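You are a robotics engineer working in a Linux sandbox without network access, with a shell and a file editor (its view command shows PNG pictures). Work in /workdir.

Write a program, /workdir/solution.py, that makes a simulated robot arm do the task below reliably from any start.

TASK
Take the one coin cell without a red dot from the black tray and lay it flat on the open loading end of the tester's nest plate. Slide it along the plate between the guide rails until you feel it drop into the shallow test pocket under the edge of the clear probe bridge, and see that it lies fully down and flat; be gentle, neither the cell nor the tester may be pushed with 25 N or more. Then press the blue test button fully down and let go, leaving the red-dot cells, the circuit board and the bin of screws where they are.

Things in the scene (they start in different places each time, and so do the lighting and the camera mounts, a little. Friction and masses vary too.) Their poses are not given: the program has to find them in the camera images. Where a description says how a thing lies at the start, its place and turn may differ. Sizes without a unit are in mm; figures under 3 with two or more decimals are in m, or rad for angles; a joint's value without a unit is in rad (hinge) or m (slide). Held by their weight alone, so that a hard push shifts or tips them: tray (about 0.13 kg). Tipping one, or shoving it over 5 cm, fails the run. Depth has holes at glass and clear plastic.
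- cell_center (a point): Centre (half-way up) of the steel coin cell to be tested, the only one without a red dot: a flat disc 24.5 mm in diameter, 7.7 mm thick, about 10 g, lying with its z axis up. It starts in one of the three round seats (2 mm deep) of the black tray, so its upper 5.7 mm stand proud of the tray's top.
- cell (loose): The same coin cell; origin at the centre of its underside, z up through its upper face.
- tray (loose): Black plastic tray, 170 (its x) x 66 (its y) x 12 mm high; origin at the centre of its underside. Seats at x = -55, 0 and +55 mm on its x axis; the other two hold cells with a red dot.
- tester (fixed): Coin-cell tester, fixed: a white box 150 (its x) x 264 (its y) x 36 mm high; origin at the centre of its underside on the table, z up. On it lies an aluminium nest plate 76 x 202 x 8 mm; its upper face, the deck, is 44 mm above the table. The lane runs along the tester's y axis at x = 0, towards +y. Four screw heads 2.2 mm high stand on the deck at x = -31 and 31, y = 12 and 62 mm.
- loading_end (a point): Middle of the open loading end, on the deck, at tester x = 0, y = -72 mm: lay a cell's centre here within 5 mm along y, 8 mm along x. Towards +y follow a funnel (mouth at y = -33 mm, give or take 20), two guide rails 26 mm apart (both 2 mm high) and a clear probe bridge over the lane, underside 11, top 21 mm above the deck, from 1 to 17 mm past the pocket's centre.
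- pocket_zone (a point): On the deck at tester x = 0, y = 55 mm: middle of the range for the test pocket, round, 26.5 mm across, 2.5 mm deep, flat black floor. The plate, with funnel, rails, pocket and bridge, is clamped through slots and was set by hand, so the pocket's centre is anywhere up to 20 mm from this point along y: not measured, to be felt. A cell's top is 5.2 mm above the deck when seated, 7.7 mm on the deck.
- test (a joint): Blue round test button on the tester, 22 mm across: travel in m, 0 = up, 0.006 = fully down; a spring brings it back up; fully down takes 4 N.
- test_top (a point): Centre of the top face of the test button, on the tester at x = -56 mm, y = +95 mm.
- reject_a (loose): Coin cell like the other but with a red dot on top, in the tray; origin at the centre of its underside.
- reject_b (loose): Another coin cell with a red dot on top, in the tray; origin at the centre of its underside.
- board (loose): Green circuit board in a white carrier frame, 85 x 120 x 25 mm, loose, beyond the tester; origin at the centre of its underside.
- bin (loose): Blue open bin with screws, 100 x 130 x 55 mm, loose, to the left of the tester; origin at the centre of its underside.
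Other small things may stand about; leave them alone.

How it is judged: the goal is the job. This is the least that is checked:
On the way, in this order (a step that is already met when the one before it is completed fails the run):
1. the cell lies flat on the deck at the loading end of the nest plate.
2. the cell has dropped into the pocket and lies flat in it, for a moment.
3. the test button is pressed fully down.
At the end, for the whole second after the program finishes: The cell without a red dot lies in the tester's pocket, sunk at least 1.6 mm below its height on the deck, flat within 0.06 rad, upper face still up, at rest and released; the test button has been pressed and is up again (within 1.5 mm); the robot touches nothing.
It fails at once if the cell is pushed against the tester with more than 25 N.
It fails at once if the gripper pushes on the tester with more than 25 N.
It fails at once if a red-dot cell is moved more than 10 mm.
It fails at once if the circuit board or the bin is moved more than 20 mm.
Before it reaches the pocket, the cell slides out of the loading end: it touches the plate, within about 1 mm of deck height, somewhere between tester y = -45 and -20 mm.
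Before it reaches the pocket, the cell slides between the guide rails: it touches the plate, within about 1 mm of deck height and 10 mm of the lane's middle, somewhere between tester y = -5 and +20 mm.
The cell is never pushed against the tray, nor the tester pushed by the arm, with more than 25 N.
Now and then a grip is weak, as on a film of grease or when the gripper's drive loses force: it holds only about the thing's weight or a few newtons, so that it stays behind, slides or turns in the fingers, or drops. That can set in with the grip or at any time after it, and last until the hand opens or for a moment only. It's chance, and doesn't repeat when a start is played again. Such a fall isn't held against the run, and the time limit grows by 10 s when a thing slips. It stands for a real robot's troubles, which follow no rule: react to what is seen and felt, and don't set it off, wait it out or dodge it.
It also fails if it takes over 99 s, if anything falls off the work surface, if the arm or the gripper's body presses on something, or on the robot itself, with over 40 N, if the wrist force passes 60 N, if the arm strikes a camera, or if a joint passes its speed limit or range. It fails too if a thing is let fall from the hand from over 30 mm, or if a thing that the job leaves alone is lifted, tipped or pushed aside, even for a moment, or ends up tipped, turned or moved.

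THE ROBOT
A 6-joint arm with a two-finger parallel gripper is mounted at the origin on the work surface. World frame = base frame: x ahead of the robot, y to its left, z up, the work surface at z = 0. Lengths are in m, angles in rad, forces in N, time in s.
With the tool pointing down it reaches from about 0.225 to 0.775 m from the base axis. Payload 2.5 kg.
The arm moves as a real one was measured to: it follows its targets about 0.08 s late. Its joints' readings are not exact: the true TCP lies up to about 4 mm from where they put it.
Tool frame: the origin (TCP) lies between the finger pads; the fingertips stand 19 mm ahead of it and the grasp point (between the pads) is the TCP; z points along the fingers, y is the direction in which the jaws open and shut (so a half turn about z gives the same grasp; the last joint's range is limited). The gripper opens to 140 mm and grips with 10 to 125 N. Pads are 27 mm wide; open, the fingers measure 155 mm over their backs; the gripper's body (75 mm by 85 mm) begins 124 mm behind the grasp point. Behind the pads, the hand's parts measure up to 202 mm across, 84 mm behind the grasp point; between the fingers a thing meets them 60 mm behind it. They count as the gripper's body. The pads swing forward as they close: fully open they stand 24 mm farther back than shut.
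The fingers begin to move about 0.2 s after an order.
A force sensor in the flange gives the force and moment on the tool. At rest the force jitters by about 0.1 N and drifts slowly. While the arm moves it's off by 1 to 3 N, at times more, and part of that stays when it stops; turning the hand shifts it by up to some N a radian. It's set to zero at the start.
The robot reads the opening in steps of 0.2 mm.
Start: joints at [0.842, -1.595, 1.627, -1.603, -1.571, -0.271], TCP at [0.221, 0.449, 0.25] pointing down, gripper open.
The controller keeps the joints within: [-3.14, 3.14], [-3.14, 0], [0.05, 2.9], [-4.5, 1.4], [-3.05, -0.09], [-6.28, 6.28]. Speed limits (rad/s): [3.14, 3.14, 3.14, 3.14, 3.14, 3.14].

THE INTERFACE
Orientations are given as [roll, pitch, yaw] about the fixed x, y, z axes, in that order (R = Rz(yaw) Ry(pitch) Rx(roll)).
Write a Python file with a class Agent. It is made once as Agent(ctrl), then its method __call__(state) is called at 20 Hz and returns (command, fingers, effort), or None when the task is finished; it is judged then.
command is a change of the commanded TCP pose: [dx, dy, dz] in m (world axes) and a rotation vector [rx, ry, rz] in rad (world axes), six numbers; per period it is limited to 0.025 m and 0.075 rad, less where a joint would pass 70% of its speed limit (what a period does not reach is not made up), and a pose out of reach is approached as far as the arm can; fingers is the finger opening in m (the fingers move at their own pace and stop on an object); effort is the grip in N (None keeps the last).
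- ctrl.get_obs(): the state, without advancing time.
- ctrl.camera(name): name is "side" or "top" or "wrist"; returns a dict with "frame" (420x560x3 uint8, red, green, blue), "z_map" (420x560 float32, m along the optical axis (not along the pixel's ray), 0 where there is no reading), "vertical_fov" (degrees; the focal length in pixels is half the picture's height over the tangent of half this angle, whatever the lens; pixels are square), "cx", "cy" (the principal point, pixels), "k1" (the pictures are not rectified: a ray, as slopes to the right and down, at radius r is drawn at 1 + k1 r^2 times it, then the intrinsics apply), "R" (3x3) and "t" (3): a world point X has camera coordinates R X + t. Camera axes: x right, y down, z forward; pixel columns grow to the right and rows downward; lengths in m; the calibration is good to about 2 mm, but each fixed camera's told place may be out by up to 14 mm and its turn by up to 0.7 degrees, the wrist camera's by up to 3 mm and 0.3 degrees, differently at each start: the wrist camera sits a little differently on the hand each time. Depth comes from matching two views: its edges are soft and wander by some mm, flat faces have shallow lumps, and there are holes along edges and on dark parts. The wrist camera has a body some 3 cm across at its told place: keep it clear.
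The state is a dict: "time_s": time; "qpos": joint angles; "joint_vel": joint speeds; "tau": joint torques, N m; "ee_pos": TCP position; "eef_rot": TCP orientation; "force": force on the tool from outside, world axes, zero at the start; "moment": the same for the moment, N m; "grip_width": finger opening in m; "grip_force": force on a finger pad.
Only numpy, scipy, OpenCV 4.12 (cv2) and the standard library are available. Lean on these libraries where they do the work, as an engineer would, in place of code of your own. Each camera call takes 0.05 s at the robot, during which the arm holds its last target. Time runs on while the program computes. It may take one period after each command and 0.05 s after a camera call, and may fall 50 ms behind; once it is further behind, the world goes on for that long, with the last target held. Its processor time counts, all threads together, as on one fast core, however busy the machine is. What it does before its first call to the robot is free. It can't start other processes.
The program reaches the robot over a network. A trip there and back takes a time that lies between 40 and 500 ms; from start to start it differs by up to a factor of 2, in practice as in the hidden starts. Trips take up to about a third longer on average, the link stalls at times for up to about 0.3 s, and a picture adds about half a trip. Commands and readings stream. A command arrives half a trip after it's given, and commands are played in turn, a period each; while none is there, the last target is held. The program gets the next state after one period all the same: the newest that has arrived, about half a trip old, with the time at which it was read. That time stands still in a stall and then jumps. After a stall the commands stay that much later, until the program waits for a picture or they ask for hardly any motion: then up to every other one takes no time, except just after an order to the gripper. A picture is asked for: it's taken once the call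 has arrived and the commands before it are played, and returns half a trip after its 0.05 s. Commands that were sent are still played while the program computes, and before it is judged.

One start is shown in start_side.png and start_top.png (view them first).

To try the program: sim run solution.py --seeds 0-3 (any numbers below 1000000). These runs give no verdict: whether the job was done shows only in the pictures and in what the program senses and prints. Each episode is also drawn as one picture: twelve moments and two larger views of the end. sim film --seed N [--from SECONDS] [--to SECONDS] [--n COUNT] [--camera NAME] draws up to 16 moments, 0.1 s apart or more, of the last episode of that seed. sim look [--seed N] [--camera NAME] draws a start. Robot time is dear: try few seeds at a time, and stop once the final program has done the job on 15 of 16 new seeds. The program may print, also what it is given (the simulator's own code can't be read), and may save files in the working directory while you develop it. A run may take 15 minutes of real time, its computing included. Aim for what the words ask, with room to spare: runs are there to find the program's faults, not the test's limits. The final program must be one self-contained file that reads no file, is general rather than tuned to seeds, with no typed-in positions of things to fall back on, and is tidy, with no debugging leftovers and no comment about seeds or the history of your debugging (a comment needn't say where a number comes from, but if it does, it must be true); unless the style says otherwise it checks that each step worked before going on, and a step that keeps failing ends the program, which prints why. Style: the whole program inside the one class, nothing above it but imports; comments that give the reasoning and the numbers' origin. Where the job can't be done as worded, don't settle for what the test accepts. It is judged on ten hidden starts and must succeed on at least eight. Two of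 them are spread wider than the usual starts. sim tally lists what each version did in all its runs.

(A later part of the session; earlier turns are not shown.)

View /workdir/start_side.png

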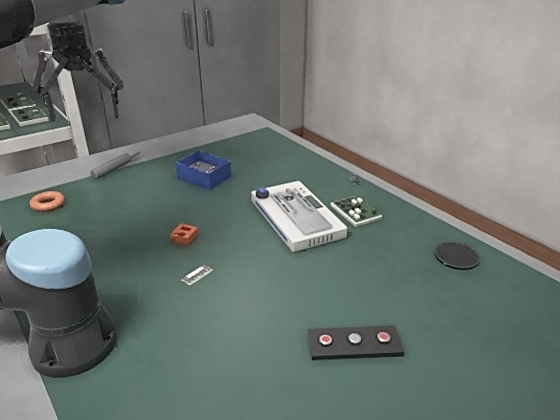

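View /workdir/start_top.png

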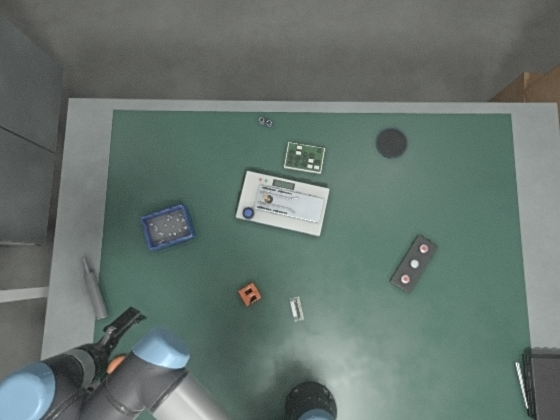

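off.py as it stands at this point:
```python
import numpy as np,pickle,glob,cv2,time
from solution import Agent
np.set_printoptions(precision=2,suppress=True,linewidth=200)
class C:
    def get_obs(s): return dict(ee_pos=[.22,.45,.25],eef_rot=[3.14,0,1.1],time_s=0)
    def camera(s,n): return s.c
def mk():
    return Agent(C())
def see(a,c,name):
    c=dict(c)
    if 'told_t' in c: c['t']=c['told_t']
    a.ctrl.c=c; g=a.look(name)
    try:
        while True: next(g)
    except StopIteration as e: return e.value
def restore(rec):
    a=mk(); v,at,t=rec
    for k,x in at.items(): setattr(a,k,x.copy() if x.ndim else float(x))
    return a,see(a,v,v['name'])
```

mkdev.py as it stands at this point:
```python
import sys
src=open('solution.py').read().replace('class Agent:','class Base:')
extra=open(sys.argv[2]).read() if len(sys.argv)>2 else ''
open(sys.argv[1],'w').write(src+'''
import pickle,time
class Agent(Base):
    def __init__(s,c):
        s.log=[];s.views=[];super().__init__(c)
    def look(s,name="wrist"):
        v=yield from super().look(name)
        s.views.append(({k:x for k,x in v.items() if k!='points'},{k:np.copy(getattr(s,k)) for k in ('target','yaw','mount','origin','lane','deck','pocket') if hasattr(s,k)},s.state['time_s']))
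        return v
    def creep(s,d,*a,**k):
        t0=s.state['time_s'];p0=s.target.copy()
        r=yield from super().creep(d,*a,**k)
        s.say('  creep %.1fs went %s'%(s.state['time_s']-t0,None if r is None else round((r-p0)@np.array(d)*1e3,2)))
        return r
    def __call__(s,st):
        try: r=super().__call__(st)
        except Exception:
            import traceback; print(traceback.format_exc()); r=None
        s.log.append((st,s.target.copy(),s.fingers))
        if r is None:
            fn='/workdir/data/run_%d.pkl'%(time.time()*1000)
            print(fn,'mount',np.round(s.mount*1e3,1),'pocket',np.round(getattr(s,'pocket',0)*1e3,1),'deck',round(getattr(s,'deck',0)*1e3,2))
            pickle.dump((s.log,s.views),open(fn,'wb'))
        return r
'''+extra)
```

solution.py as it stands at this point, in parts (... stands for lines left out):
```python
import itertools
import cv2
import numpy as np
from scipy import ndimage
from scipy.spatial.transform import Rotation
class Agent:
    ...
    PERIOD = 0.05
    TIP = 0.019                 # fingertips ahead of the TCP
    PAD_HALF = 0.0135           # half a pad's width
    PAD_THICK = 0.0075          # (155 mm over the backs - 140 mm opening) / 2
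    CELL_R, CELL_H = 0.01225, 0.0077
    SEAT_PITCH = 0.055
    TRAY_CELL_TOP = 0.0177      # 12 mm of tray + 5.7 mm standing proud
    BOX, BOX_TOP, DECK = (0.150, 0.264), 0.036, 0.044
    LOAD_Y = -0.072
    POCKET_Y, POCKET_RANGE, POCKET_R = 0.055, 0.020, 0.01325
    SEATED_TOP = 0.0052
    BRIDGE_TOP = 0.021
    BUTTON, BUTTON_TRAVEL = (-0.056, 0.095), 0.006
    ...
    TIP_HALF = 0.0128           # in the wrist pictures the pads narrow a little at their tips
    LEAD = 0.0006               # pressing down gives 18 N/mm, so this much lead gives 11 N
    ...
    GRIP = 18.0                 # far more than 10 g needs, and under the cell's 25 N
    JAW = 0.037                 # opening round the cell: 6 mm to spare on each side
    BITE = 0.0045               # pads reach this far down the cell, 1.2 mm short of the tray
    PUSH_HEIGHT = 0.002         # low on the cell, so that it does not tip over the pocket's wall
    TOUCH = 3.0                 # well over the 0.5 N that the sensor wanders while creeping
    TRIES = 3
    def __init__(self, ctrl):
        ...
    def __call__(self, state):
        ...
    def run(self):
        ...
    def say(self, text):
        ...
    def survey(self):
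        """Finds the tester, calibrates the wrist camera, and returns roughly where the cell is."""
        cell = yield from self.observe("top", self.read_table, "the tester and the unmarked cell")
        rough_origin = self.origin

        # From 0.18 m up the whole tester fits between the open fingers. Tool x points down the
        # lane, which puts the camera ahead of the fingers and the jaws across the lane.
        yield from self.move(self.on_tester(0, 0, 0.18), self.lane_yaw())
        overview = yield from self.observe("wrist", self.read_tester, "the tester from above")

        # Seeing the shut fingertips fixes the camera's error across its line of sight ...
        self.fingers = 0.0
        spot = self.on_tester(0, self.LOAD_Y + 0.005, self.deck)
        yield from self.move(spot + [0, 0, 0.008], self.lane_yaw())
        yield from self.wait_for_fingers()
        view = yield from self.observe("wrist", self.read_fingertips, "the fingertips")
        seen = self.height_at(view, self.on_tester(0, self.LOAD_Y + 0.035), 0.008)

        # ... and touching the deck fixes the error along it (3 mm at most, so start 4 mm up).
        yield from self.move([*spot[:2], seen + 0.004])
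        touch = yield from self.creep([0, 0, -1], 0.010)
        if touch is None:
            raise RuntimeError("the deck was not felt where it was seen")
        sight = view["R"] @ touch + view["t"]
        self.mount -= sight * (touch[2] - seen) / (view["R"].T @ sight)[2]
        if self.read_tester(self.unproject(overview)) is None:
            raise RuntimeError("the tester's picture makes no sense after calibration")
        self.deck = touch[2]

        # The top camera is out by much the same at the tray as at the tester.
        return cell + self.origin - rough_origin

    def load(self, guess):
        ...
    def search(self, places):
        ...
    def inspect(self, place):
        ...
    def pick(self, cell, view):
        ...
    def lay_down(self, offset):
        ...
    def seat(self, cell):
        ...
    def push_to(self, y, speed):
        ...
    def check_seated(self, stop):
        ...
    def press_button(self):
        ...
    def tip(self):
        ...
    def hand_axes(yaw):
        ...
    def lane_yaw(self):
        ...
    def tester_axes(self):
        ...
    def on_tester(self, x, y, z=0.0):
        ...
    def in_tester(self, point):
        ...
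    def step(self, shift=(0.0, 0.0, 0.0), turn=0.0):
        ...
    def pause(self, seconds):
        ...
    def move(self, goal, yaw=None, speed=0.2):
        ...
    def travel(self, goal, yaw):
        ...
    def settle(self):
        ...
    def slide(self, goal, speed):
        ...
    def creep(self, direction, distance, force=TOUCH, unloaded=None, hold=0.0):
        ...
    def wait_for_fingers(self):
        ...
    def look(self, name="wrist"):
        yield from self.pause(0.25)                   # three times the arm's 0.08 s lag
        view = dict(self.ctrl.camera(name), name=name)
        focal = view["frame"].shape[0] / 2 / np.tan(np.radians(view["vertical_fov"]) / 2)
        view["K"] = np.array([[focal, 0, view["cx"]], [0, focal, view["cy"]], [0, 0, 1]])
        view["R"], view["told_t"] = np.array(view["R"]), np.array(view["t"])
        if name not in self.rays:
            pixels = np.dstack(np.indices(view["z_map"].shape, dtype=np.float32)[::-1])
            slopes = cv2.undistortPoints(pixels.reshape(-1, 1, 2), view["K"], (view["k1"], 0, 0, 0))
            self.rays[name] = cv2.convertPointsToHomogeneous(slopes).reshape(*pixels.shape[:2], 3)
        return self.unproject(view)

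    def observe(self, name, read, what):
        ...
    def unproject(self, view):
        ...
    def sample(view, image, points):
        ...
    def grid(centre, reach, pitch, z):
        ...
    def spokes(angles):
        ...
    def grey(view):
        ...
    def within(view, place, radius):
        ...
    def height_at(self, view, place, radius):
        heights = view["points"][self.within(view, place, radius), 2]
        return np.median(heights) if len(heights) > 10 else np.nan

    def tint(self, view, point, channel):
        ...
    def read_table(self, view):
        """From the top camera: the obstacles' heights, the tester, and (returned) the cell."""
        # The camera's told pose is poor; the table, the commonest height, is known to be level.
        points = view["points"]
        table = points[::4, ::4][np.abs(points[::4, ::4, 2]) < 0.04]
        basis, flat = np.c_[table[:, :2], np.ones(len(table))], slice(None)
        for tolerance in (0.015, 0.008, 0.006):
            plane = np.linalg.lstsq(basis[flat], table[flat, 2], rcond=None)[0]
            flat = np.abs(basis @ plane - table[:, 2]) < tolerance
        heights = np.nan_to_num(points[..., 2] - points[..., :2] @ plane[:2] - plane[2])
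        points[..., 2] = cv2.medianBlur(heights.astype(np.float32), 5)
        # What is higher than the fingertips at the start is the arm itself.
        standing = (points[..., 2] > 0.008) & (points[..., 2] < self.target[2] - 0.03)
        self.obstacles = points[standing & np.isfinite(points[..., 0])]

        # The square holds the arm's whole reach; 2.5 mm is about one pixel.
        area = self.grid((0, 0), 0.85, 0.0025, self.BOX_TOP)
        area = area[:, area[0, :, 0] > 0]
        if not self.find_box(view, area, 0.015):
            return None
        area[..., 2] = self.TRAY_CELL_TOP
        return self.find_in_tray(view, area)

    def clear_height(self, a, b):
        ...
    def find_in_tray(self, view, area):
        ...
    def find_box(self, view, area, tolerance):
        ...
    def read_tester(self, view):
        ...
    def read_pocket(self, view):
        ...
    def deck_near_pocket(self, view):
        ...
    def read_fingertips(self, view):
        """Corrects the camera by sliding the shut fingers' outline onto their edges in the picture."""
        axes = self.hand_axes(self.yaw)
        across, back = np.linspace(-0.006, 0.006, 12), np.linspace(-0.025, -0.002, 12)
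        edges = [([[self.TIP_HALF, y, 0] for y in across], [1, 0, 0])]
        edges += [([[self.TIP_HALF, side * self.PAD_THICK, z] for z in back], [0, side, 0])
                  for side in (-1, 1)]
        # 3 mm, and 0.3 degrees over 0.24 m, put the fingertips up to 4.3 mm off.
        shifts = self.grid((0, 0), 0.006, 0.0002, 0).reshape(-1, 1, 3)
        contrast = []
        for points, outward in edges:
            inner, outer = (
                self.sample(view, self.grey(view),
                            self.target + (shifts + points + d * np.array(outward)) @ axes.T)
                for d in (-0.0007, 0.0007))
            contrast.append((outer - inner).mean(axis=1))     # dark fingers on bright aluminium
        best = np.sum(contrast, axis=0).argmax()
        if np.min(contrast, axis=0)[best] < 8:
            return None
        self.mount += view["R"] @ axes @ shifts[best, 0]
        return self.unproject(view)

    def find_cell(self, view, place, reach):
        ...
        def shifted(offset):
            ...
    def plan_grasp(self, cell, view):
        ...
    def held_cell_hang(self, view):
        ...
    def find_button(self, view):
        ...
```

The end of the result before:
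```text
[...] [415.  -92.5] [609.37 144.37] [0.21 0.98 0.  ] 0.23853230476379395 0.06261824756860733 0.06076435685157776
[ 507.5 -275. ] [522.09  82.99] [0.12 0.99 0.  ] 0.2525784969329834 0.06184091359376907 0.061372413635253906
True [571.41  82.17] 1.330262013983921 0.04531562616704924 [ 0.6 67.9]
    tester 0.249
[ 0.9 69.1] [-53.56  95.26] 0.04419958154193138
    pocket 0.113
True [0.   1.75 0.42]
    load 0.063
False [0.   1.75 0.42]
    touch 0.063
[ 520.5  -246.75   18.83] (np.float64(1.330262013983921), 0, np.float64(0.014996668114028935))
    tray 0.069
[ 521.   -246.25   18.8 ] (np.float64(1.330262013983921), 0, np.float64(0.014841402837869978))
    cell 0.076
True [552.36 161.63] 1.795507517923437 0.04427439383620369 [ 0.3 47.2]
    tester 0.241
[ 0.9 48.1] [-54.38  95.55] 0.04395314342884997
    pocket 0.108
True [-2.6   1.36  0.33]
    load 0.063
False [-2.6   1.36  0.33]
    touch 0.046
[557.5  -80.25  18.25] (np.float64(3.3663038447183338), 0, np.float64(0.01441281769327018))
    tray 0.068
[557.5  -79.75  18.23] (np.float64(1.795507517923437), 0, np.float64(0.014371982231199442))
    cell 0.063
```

```bash
cd /workdir; cat > an3.py <<'E'
from off import *
rows=[]
for f in sorted(glob.glob('data/survey*')):
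    log,pics=pickle.load(open(f,'rb')); a=mk(); row=[]
    for tag,c,s,p in pics[1:]:
        a.target=p-[0,0,.019]; a.yaw=s['eef_rot'][2]; v=see(a,c,'wrist')
        if tag=='tester':
            a.origin=p[:2]; a.read_tester(v)
            x,y=np.meshgrid(np.arange(-90,90,.5),np.arange(140,-140,-.5))
            X=np.dstack([a.origin+np.dstack([x,y])/1e3@a.tester_axes(),np.full_like(x,a.deck-.008)])
            im=a.sample(v,v['frame'],X)[...,::-1].astype(np.uint8).copy()
            im[::4,[30,180,330]]=(0,0,255); im[[16,544],::4]=(0,0,255); row.append(im)
            print('button far',a.in_tester(a.find_button(v))*1e3)
        if tag in('load','touch'):
            row.append(cv2.resize(v['frame'][190:330,280:350,::-1],None,fx=4,fy=4))
        if tag=='tray':
            c=a.find_cell(v,p[:2],.07); P=v['points']; r=np.linalg.norm(P[...,:2]-c[:2],axis=-1)*1e3
            for q in (5,50,95): print(np.array([np.percentile(P[...,2][(r>k)&(r<k+2)],q)*1e3 for k in range(0,28,2)]))
            u,w=np.argwhere(r<2).mean(0).astype(int)
            z=P[u-35:u+35,w-50:w+50,2]
            row.append(cv2.resize(np.vstack([v['frame'][u-35:u+35,w-50:w+50,::-1],cv2.applyColorMap(np.uint8(np.clip(np.nan_to_num((z-.008)/.013),0,1)*255),cv2.COLORMAP_TURBO)]),None,fx=4,fy=4,interpolation=0))
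    rows.append(np.hstack(row))
cv2.imwrite('pics/a.png',np.vstack(rows))
E
python3 an3.py
```

View /workdir/pics/a.png

```text
button far [-54.5   94.35]
[17.77 17.65 17.51 17.75 17.59 14.19 11.88 11.69 12.04 12.26 12.41 12.57 12.28 12.1 ]
[ 19.06  18.86  18.82  18.8   18.69  17.79  14.62  13.4   18.98 192.09 192.24 194.32 168.15 158.8 ]
[ 20.43 185.36 168.49 173.19 165.39 163.95 186.82 205.83 211.12 213.13 226.75 228.49 227.05 218.96]
button far [-54.81  94.66]
[17.12 17.23 17.06 16.89 16.61 12.04 10.84 10.98 11.05 11.21 11.36 11.24 11.37 11.51]
[18.41 18.31 18.24 18.13 18.04 16.71 13.11 12.43 12.4  12.81 12.88 12.92 13.25 13.7 ]
[ 19.45  19.75  19.36  19.43  19.36  18.59  16.71 182.56 184.72 184.79 192.5  195.7  197.76 203.68]
```

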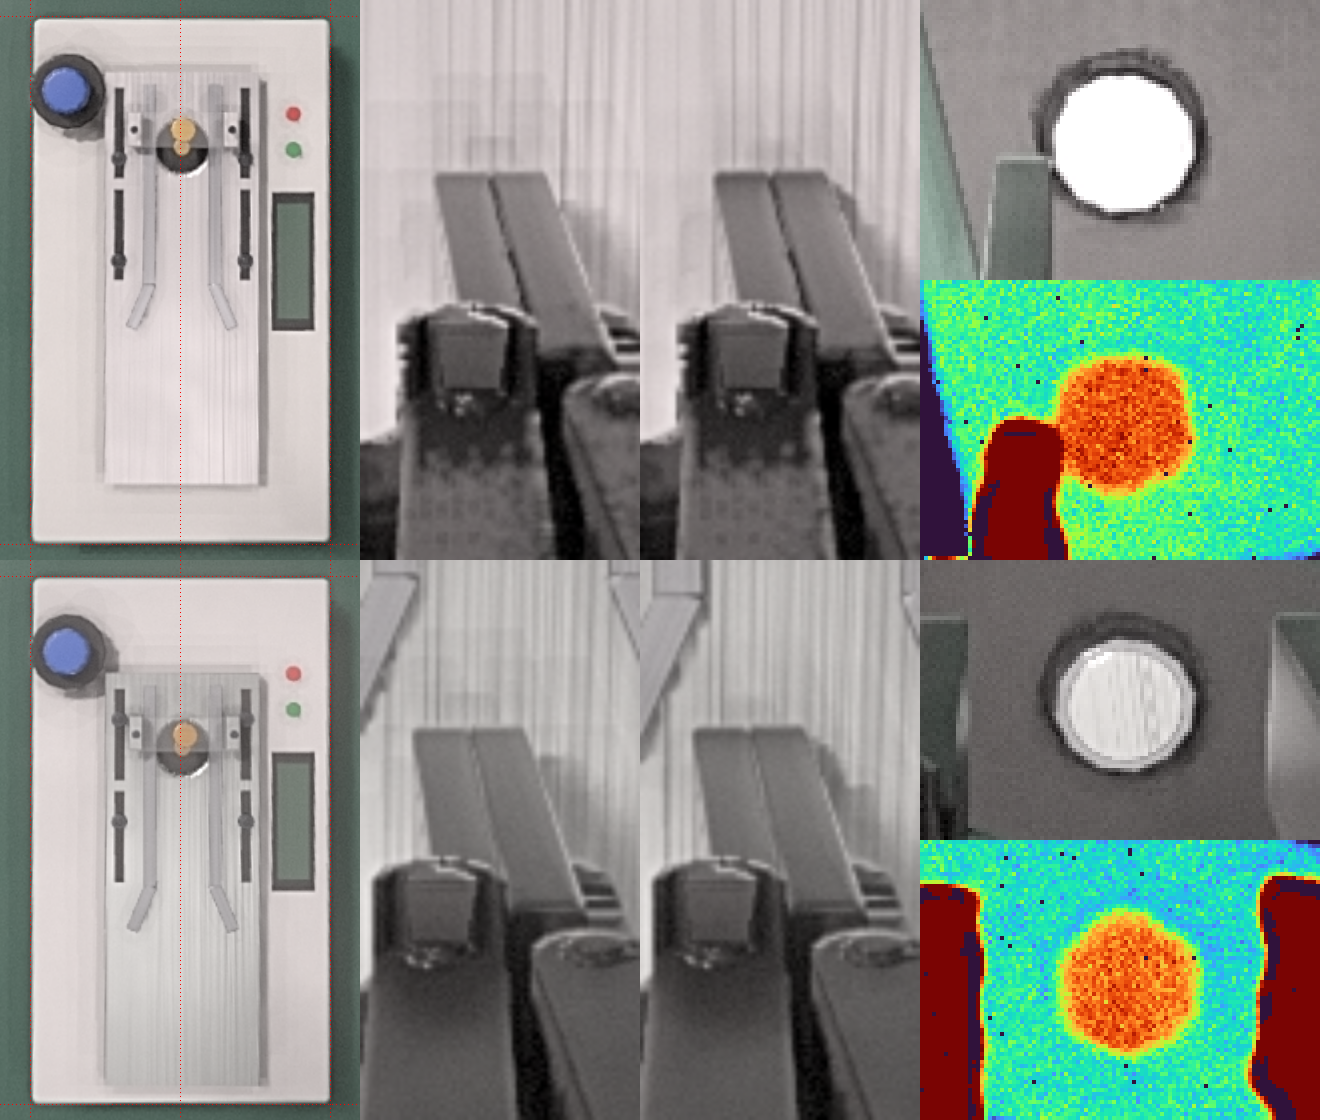

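```bash
cd /workdir; python3 - <<'E'
s=open('solution.py').read()
def rep(a,b):
    global s
    assert s.count(a)==1,a
    s=s.replace(a,b)
rep('''        if np.min(contrast, axis=0)[best] < 8:
''','''        front, left, right = np.array(contrast)[:, best]
        if min(front, max(left, right)) < 8:                  # a shadow may hide one side
''')
rep("spot + [0, 0, 0.008], self.lane_yaw())","spot + [0, 0, 0.02], self.lane_yaw())")
rep('''        if name not in self.rays:
''','''        view["z_map"] = cv2.medianBlur(view["z_map"], 5)      # single pixels scatter by 0.7 mm or more
        if name not in self.rays:
''')
rep('''        heights = np.nan_to_num(points[..., 2] - points[..., :2] @ plane[:2] - plane[2])
        points[..., 2] = cv2.medianBlur(heights.astype(np.float32), 5)
''','''        points[..., 2] -= points[..., :2] @ plane[:2] + plane[2]
''')
rep('''        standing = (points[..., 2] > 0.008) & (points[..., 2] < self.target[2] - 0.03)
        self.obstacles = points[standing & np.isfinite(points[..., 0])]
''','''        self.obstacles = points[(points[..., 2] > 0.008) & (points[..., 2] < self.target[2] - 0.03)]
''')
rep('''        return np.median(heights) if''','''        heights = heights[heights < self.DECK + self.BRIDGE_TOP]      # anything higher is the hand
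        return np.median(heights) if''')
open('solution.py','w').write(s)
E
python3 mkdev.py dev.py; sim run dev.py --seeds 0-1
```

```text
seed 0: ran (46.93 s, 0.17 s of it while the program computed)
  peaks (forces smoothed over 0.04 s; joint_speed as a share of its limit): {'wrist_N': 10.42, 'joint_speed': 0.28}
  printed:
    [  8.8 s]   creep 3.2s went 4.94
    [ 19.9 s]   creep 1.5s went 1.7
    [ 21.6 s] cell laid at tester x = 0.2, y = -70.7 mm
    [ 33.3 s]   creep 2.5s went 3.35
    [ 36.9 s]   creep 2.6s went 3.82
    [ 38.1 s] cell's top above the deck: felt 5.4, seen 5.2 mm
    [ 43.8 s]   creep 2.3s went 2.0
    [ 45.1 s] button stopped 6.0 mm down
    [ 45.1 s] done: the cell is seated, the button was pressed and is up again
    /workdir/data/run_1799215681534.pkl mount [ 0.1  1.9 -0.5] pocket [ 1.2 69.1] deck 42.98
seed 1: ran (62.02 s, 0.17 s of it while the program computed)
  peaks (forces smoothed over 0.04 s; joint_speed as a share of its limit): {'wrist_N': 10.68, 'joint_speed': 0.41}
  printed:
    [  9.0 s]   creep 3.5s went 4.62
    [ 16.1 s] the cell is not in the fingers: looking for it
    [ 22.6 s] the cell is not in the fingers: looking for it
    [ 33.4 s]   creep 1.8s went 1.88
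    [ 35.1 s] cell laid at tester x = -0.5, y = -72.1 mm
    [ 46.9 s]   creep 3.4s went 4.48
    [ 51.0 s]   creep 3.2s went 4.1
    [ 52.3 s] cell's top above the deck: felt 5.1, seen 5.3 mm
    [ 58.7 s]   creep 2.7s went 2.05
    [ 60.0 s] button stopped 6.0 mm down
    [ 60.0 s] done: the cell is seated, the button was pressed and is up again
    /workdir/data/run_1799215715092.pkl mount [-2.8  1.3 -0.3] pocket [ 0.9 48.1] deck 43.24
seed 0 drawn, picture: /workdir/pics/film_10_0.png
seed 1 drawn, picture: /workdir/pics/film_10_1.png
2 run
```

View /workdir/pics/film_10_1.png

```bash
cd /workdir; cat > show.py <<'E'
import sys
from off import *
log,views=pickle.load(open(sys.argv[1],'rb'))
ims=[]
for v,at,t in views:
    im=cv2.resize(v['frame'][...,::-1],(448,336)).copy(); cv2.putText(im,'%.1f'%t,(5,20),0,.7,(0,255,255),2); ims.append(im)
while len(ims)%4: ims.append(ims[0]*0)
cv2.imwrite('pics/a.png',np.vstack([np.hstack(ims[i:i+4]) for i in range(0,len(ims),4)]))
if len(sys.argv)>2:
    for s,p,f in log[::int(sys.argv[4]) if len(sys.argv)>4 else 2]:
        if float(sys.argv[2])<=s['time_s']<=float(sys.argv[3]): print('%.2f'%s['time_s'],p*1e3,(s['ee_pos']-[0,0,.019]-p)*1e3,s['force'],f,round(s['grip_width']*1e3,1),round(s['grip_force'],1))
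E
python3 show.py data/run_1799215715092.pkl 13.5 23 3
```

View /workdir/pics/a.png

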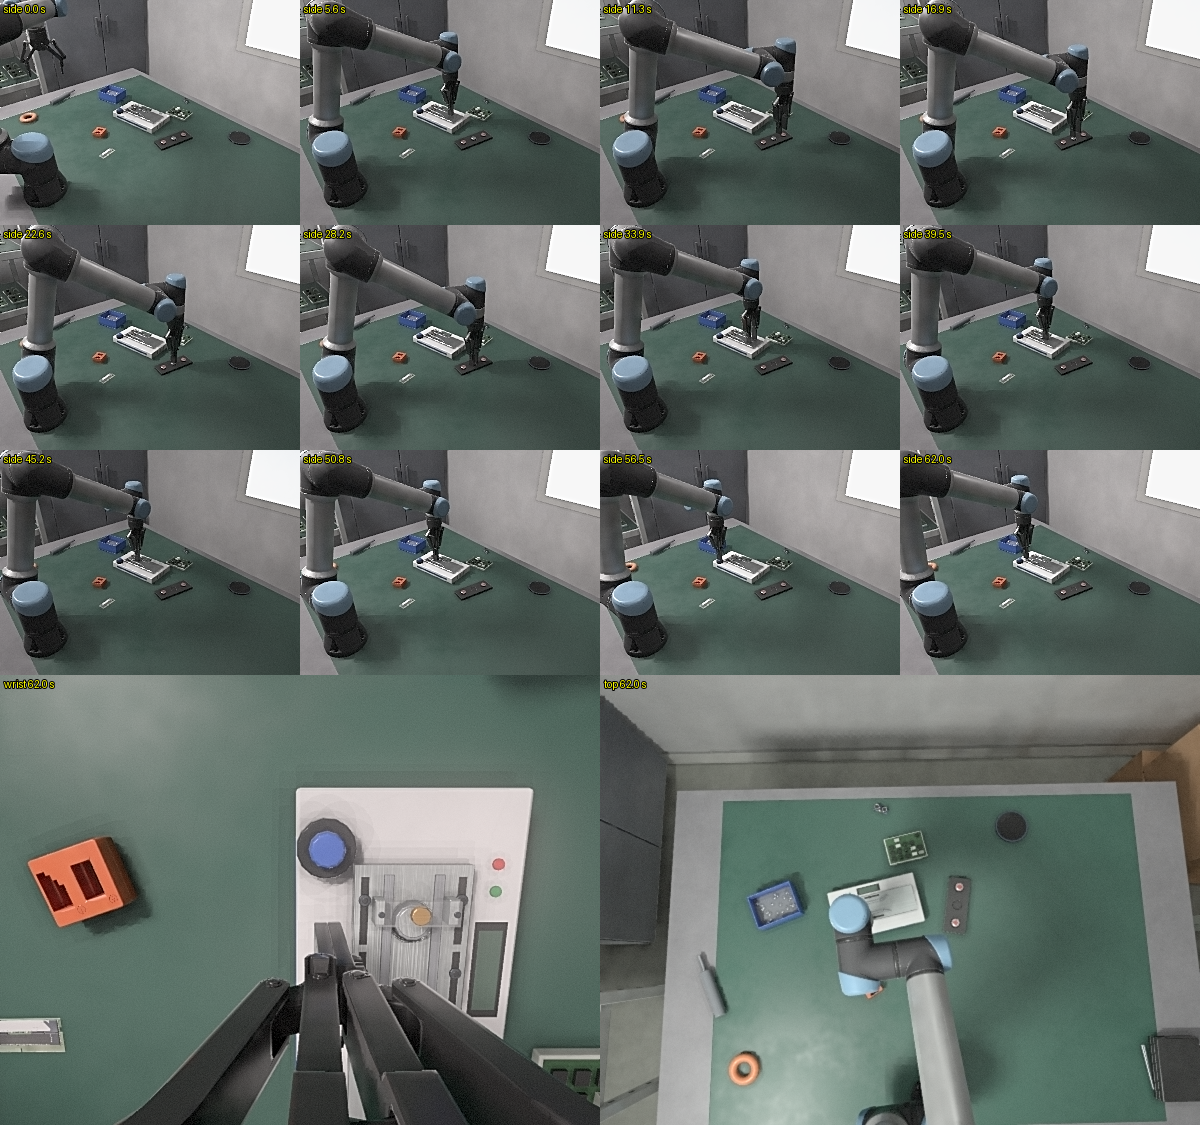

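```text
13.55 [557.55 -80.45  14.51] [-0.   -0.    2.66] [2.5  3.89 0.67] 0.037 37.0 0.0
13.69 [557.55 -80.45  13.33] [-0.   -0.    2.72] [2.47 3.71 0.35] 0.037 37.0 0.0
13.83 [557.55 -80.45  12.94] [ 0.   -0.01  2.  ] [ 2.8   3.6  -0.16] 0.037 37.0 0.0
13.99 [557.55 -80.45  12.94] [ 0.   -0.    0.75] [2.7  3.72 0.02] 0.037 37.0 0.0
14.15 [557.55 -80.45  12.94] [-0.02  0.01 -0.01] [2.38 3.78 0.06] 0.0 37.0 0.0
14.28 [557.55 -80.45  12.94] [-0. -0. -0.] [2.24 4.01 0.05] 0.0 37.0 0.0
14.44 [557.55 -80.45  12.94] [-0.   -0.01 -0.  ] [ 2.05  3.8  -0.17] 0.0 37.0 0.0
14.59 [557.55 -80.45  12.94] [ 0. -0.  0.] [1.01 3.65 3.12] 0.0 23.0 8.3
14.74 [557.55 -80.45  12.94] [ 0.09 -0.04  0.12] [1.97 3.72 1.81] 0.0 22.1 19.2
14.89 [557.55 -80.45  12.94] [-0.01 -0.   -0.  ] [ 2.41  3.97 -0.27] 0.0 23.9 2.8
15.05 [557.55 -80.45  12.94] [-0.    0.01 -0.  ] [2.02 4.22 0.01] 0.0 24.4 0.9
15.20 [557.55 -80.45  13.13] [-0.  -0.  -0.2] [2.41 3.86 0.02] 0.0 24.4 0.9
15.35 [557.55 -80.45  18.94] [-0.01  0.   -6.01] [2.37 4.04 0.24] 0.0 24.4 0.9
15.50 [557.55 -80.45  24.74] [ -0.02   0.01 -11.75] [ 2.43  3.78 -0.28] 0.0 24.4 0.9
15.65 [557.55 -80.45  24.94] [-0.13  0.05 -8.34] [ 1.76  3.47 -1.04] 0.0 23.9 0.8
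15.77 [557.55 -80.45  24.94] [ 0.08 -0.03 -3.3 ] [ 2.13  4.26 -1.02] 0.0 0.0 0.0
15.94 [557.55 -80.45  24.94] [ 0.08 -0.03  0.01] [ 1.79  3.48 -0.16] 0.0 0.0 0.0
16.10 [557.55 -80.45  26.06] [ 0.01 -0.   -1.11] [ 1.67  3.42 -0.09] 0.037 0.0 0.0
16.23 [557.55 -80.45  31.58] [ 0.01  0.   -6.64] [ 1.4   3.38 -0.23] 0.037 0.0 0.0
16.40 [557.59 -80.61  32.86] [-0.12  0.19 -7.24] [ 1.6   3.12 -0.71] 0.037 0.0 0.0
16.53 [559.08 -87.2   39.56] [-1.56  6.76 -9.66] [ 1.68  3.95 -0.26] 0.037 16.1 0.0
16.69 [ 562.6  -102.72   55.32] [ -4.99  22.11 -22.54] [1.94 3.67 0.3 ] 0.037 37.0 0.0
16.83 [ 565.64 -116.12   68.93] [ -7.34  31.78 -32.27] [ 2.04  4.72 -1.57] 0.037 37.0 0.0
17.00 [ 566.39 -119.4    72.26] [ -4.51  19.9  -20.19] [2.12 3.74 0.38] 0.037 37.0 0.0
17.13 [ 566.39 -119.4    72.26] [-1.44  6.95 -7.06] [1.69 4.13 0.56] 0.037 37.0 0.0
17.28 [ 566.34 -119.2    72.26] [ 0.07  0.14 -0.38] [2.63 2.94 0.52] 0.037 37.0 0.0
17.82 [ 564.62 -111.17   72.26] [ 1.77 -8.24  0.  ] [ 2.21  3.39 -0.4 ] 0.037 37.0 0.0
17.97 [560.88 -93.77  72.26] [  5.45 -25.28  -0.01] [ 2.56  3.25 -0.28] 0.037 37.0 0.0
18.11 [558.25 -81.56  72.26] [  7.09 -33.07  -0.03] [3.14 2.32 0.16] 0.037 37.0 0.0
18.26 [557.95 -80.16  72.05] [  4.29 -20.04   0.16] [3.37 3.29 0.34] 0.037 37.0 0.0
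18.41 [557.95 -80.16  63.28] [ 1.04 -4.73  9.  ] [2.73 3.36 0.03] 0.037 37.0 0.0
18.57 [557.95 -80.16  42.65] [ 0.05 -0.01 29.59] [1.77 3.36 0.39] 0.037 37.0 0.0
18.72 [557.95 -80.16  24.84] [ 0.21 -0.05 42.26] [2.37 2.44 0.93] 0.037 37.0 0.0
18.87 [557.95 -80.16  20.47] [ 0.19 -0.07 28.87] [2.16 3.24 1.52] 0.037 37.0 0.0
19.02 [557.95 -80.16  20.47] [-0.13  0.04  8.82] [ 1.89  3.24 -0.53] 0.037 37.0 0.0
19.17 [557.95 -80.16  20.47] [-0.21  0.07  0.35] [ 1.74  2.85 -0.03] 0.037 37.0 0.0
19.31 [557.95 -80.16  20.47] [-0.03  0.01 -0.06] [2.6  3.08 0.49] 0.037 37.0 0.0
19.47 [557.95 -80.16  19.29] [-0.01  0.    1.18] [2.3  3.11 0.43] 0.037 37.0 0.0
19.62 [557.95 -80.16  18.1 ] [-0.    0.    2.36] [2.28 3.33 0.37] 0.037 37.0 0.0
19.77 [557.95 -80.16  16.92] [ 0.01 -0.01  2.73] [ 2.12  2.9  -0.15] 0.037 37.0 0.0
19.92 [557.95 -80.16  15.74] [-0.   -0.    2.72] [2.21 2.9  0.34] 0.037 37.0 0.0
20.07 [557.95 -80.16  14.55] [ 0.   -0.    2.73] [1.54 2.9  0.26] 0.037 37.0 0.0
20.22 [557.95 -80.16  13.37] [-0.    0.01  2.72] [1.85 3.52 0.18] 0.037 37.0 0.0
20.35 [557.95 -80.16  12.97] [-0.    0.01  2.06] [ 2.23  3.19 -0.27] 0.037 37.0 0.0
20.52 [557.95 -80.16  12.97] [-0.   -0.    0.74] [2.13 3.33 0.02] 0.037 37.0 0.0
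20.66 [557.95 -80.16  12.97] [-0.02  0.01 -0.  ] [2.36 2.55 0.22] 0.0 37.0 0.0
20.79 [557.95 -80.16  12.97] [-0.01  0.   -0.01] [2.39 3.03 0.56] 0.0 37.0 0.0
20.97 [557.95 -80.16  12.97] [-0. -0. -0.] [2.61 2.86 0.4 ] 0.0 37.0 0.0
21.11 [557.95 -80.16  12.97] [-0.   -0.   -0.01] [0.86 2.31 3.54] 0.0 23.0 8.3
21.27 [557.95 -80.16  12.97] [ 0.1  -0.04  0.13] [2.61 2.54 1.72] 0.0 22.1 19.1
21.42 [557.95 -80.16  12.97] [-0.01 -0.   -0.01] [2.37 2.73 0.37] 0.0 23.9 2.8
21.57 [557.95 -80.16  12.97] [-0.    0.01 -0.01] [2.06 2.5  0.25] 0.0 24.4 0.4
21.71 [557.95 -80.16  12.97] [-0.    0.01 -0.01] [2.16 2.69 0.32] 0.0 24.4 0.3
21.86 [557.95 -80.16  16.27] [-0.01 -0.   -3.3 ] [2.13 2.95 0.47] 0.0 24.4 0.3
22.01 [557.95 -80.16  23.73] [ -0.    -0.   -10.76] [2.46 2.69 0.26] 0.0 24.4 0.3
22.15 [557.95 -80.16  24.97] [ -0.12   0.04 -10.85] [ 2.28  3.08 -0.37] 0.0 24.4 0.3
22.32 [557.95 -80.16  24.97] [ 0.   -0.01 -3.28] [2.52 2.8  0.31] 0.0 3.7 0.0
22.46 [557.95 -80.16  24.97] [ 0.11 -0.04 -0.02] [2.3 3.2 0.1] 0.0 0.0 0.0
22.62 [557.95 -80.16  26.09] [ 0.01 -0.   -1.1 ] [2.15 3.72 0.16] 0.037 0.0 0.0
22.77 [557.95 -80.16  31.58] [-0.    0.   -6.61] [2.09 3.62 0.22] 0.037 0.0 0.0
22.92 [557.99 -80.32  32.86] [-0.11  0.18 -7.47] [ 2.34  3.79 -0.17] 0.037 0.0 0.0
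```

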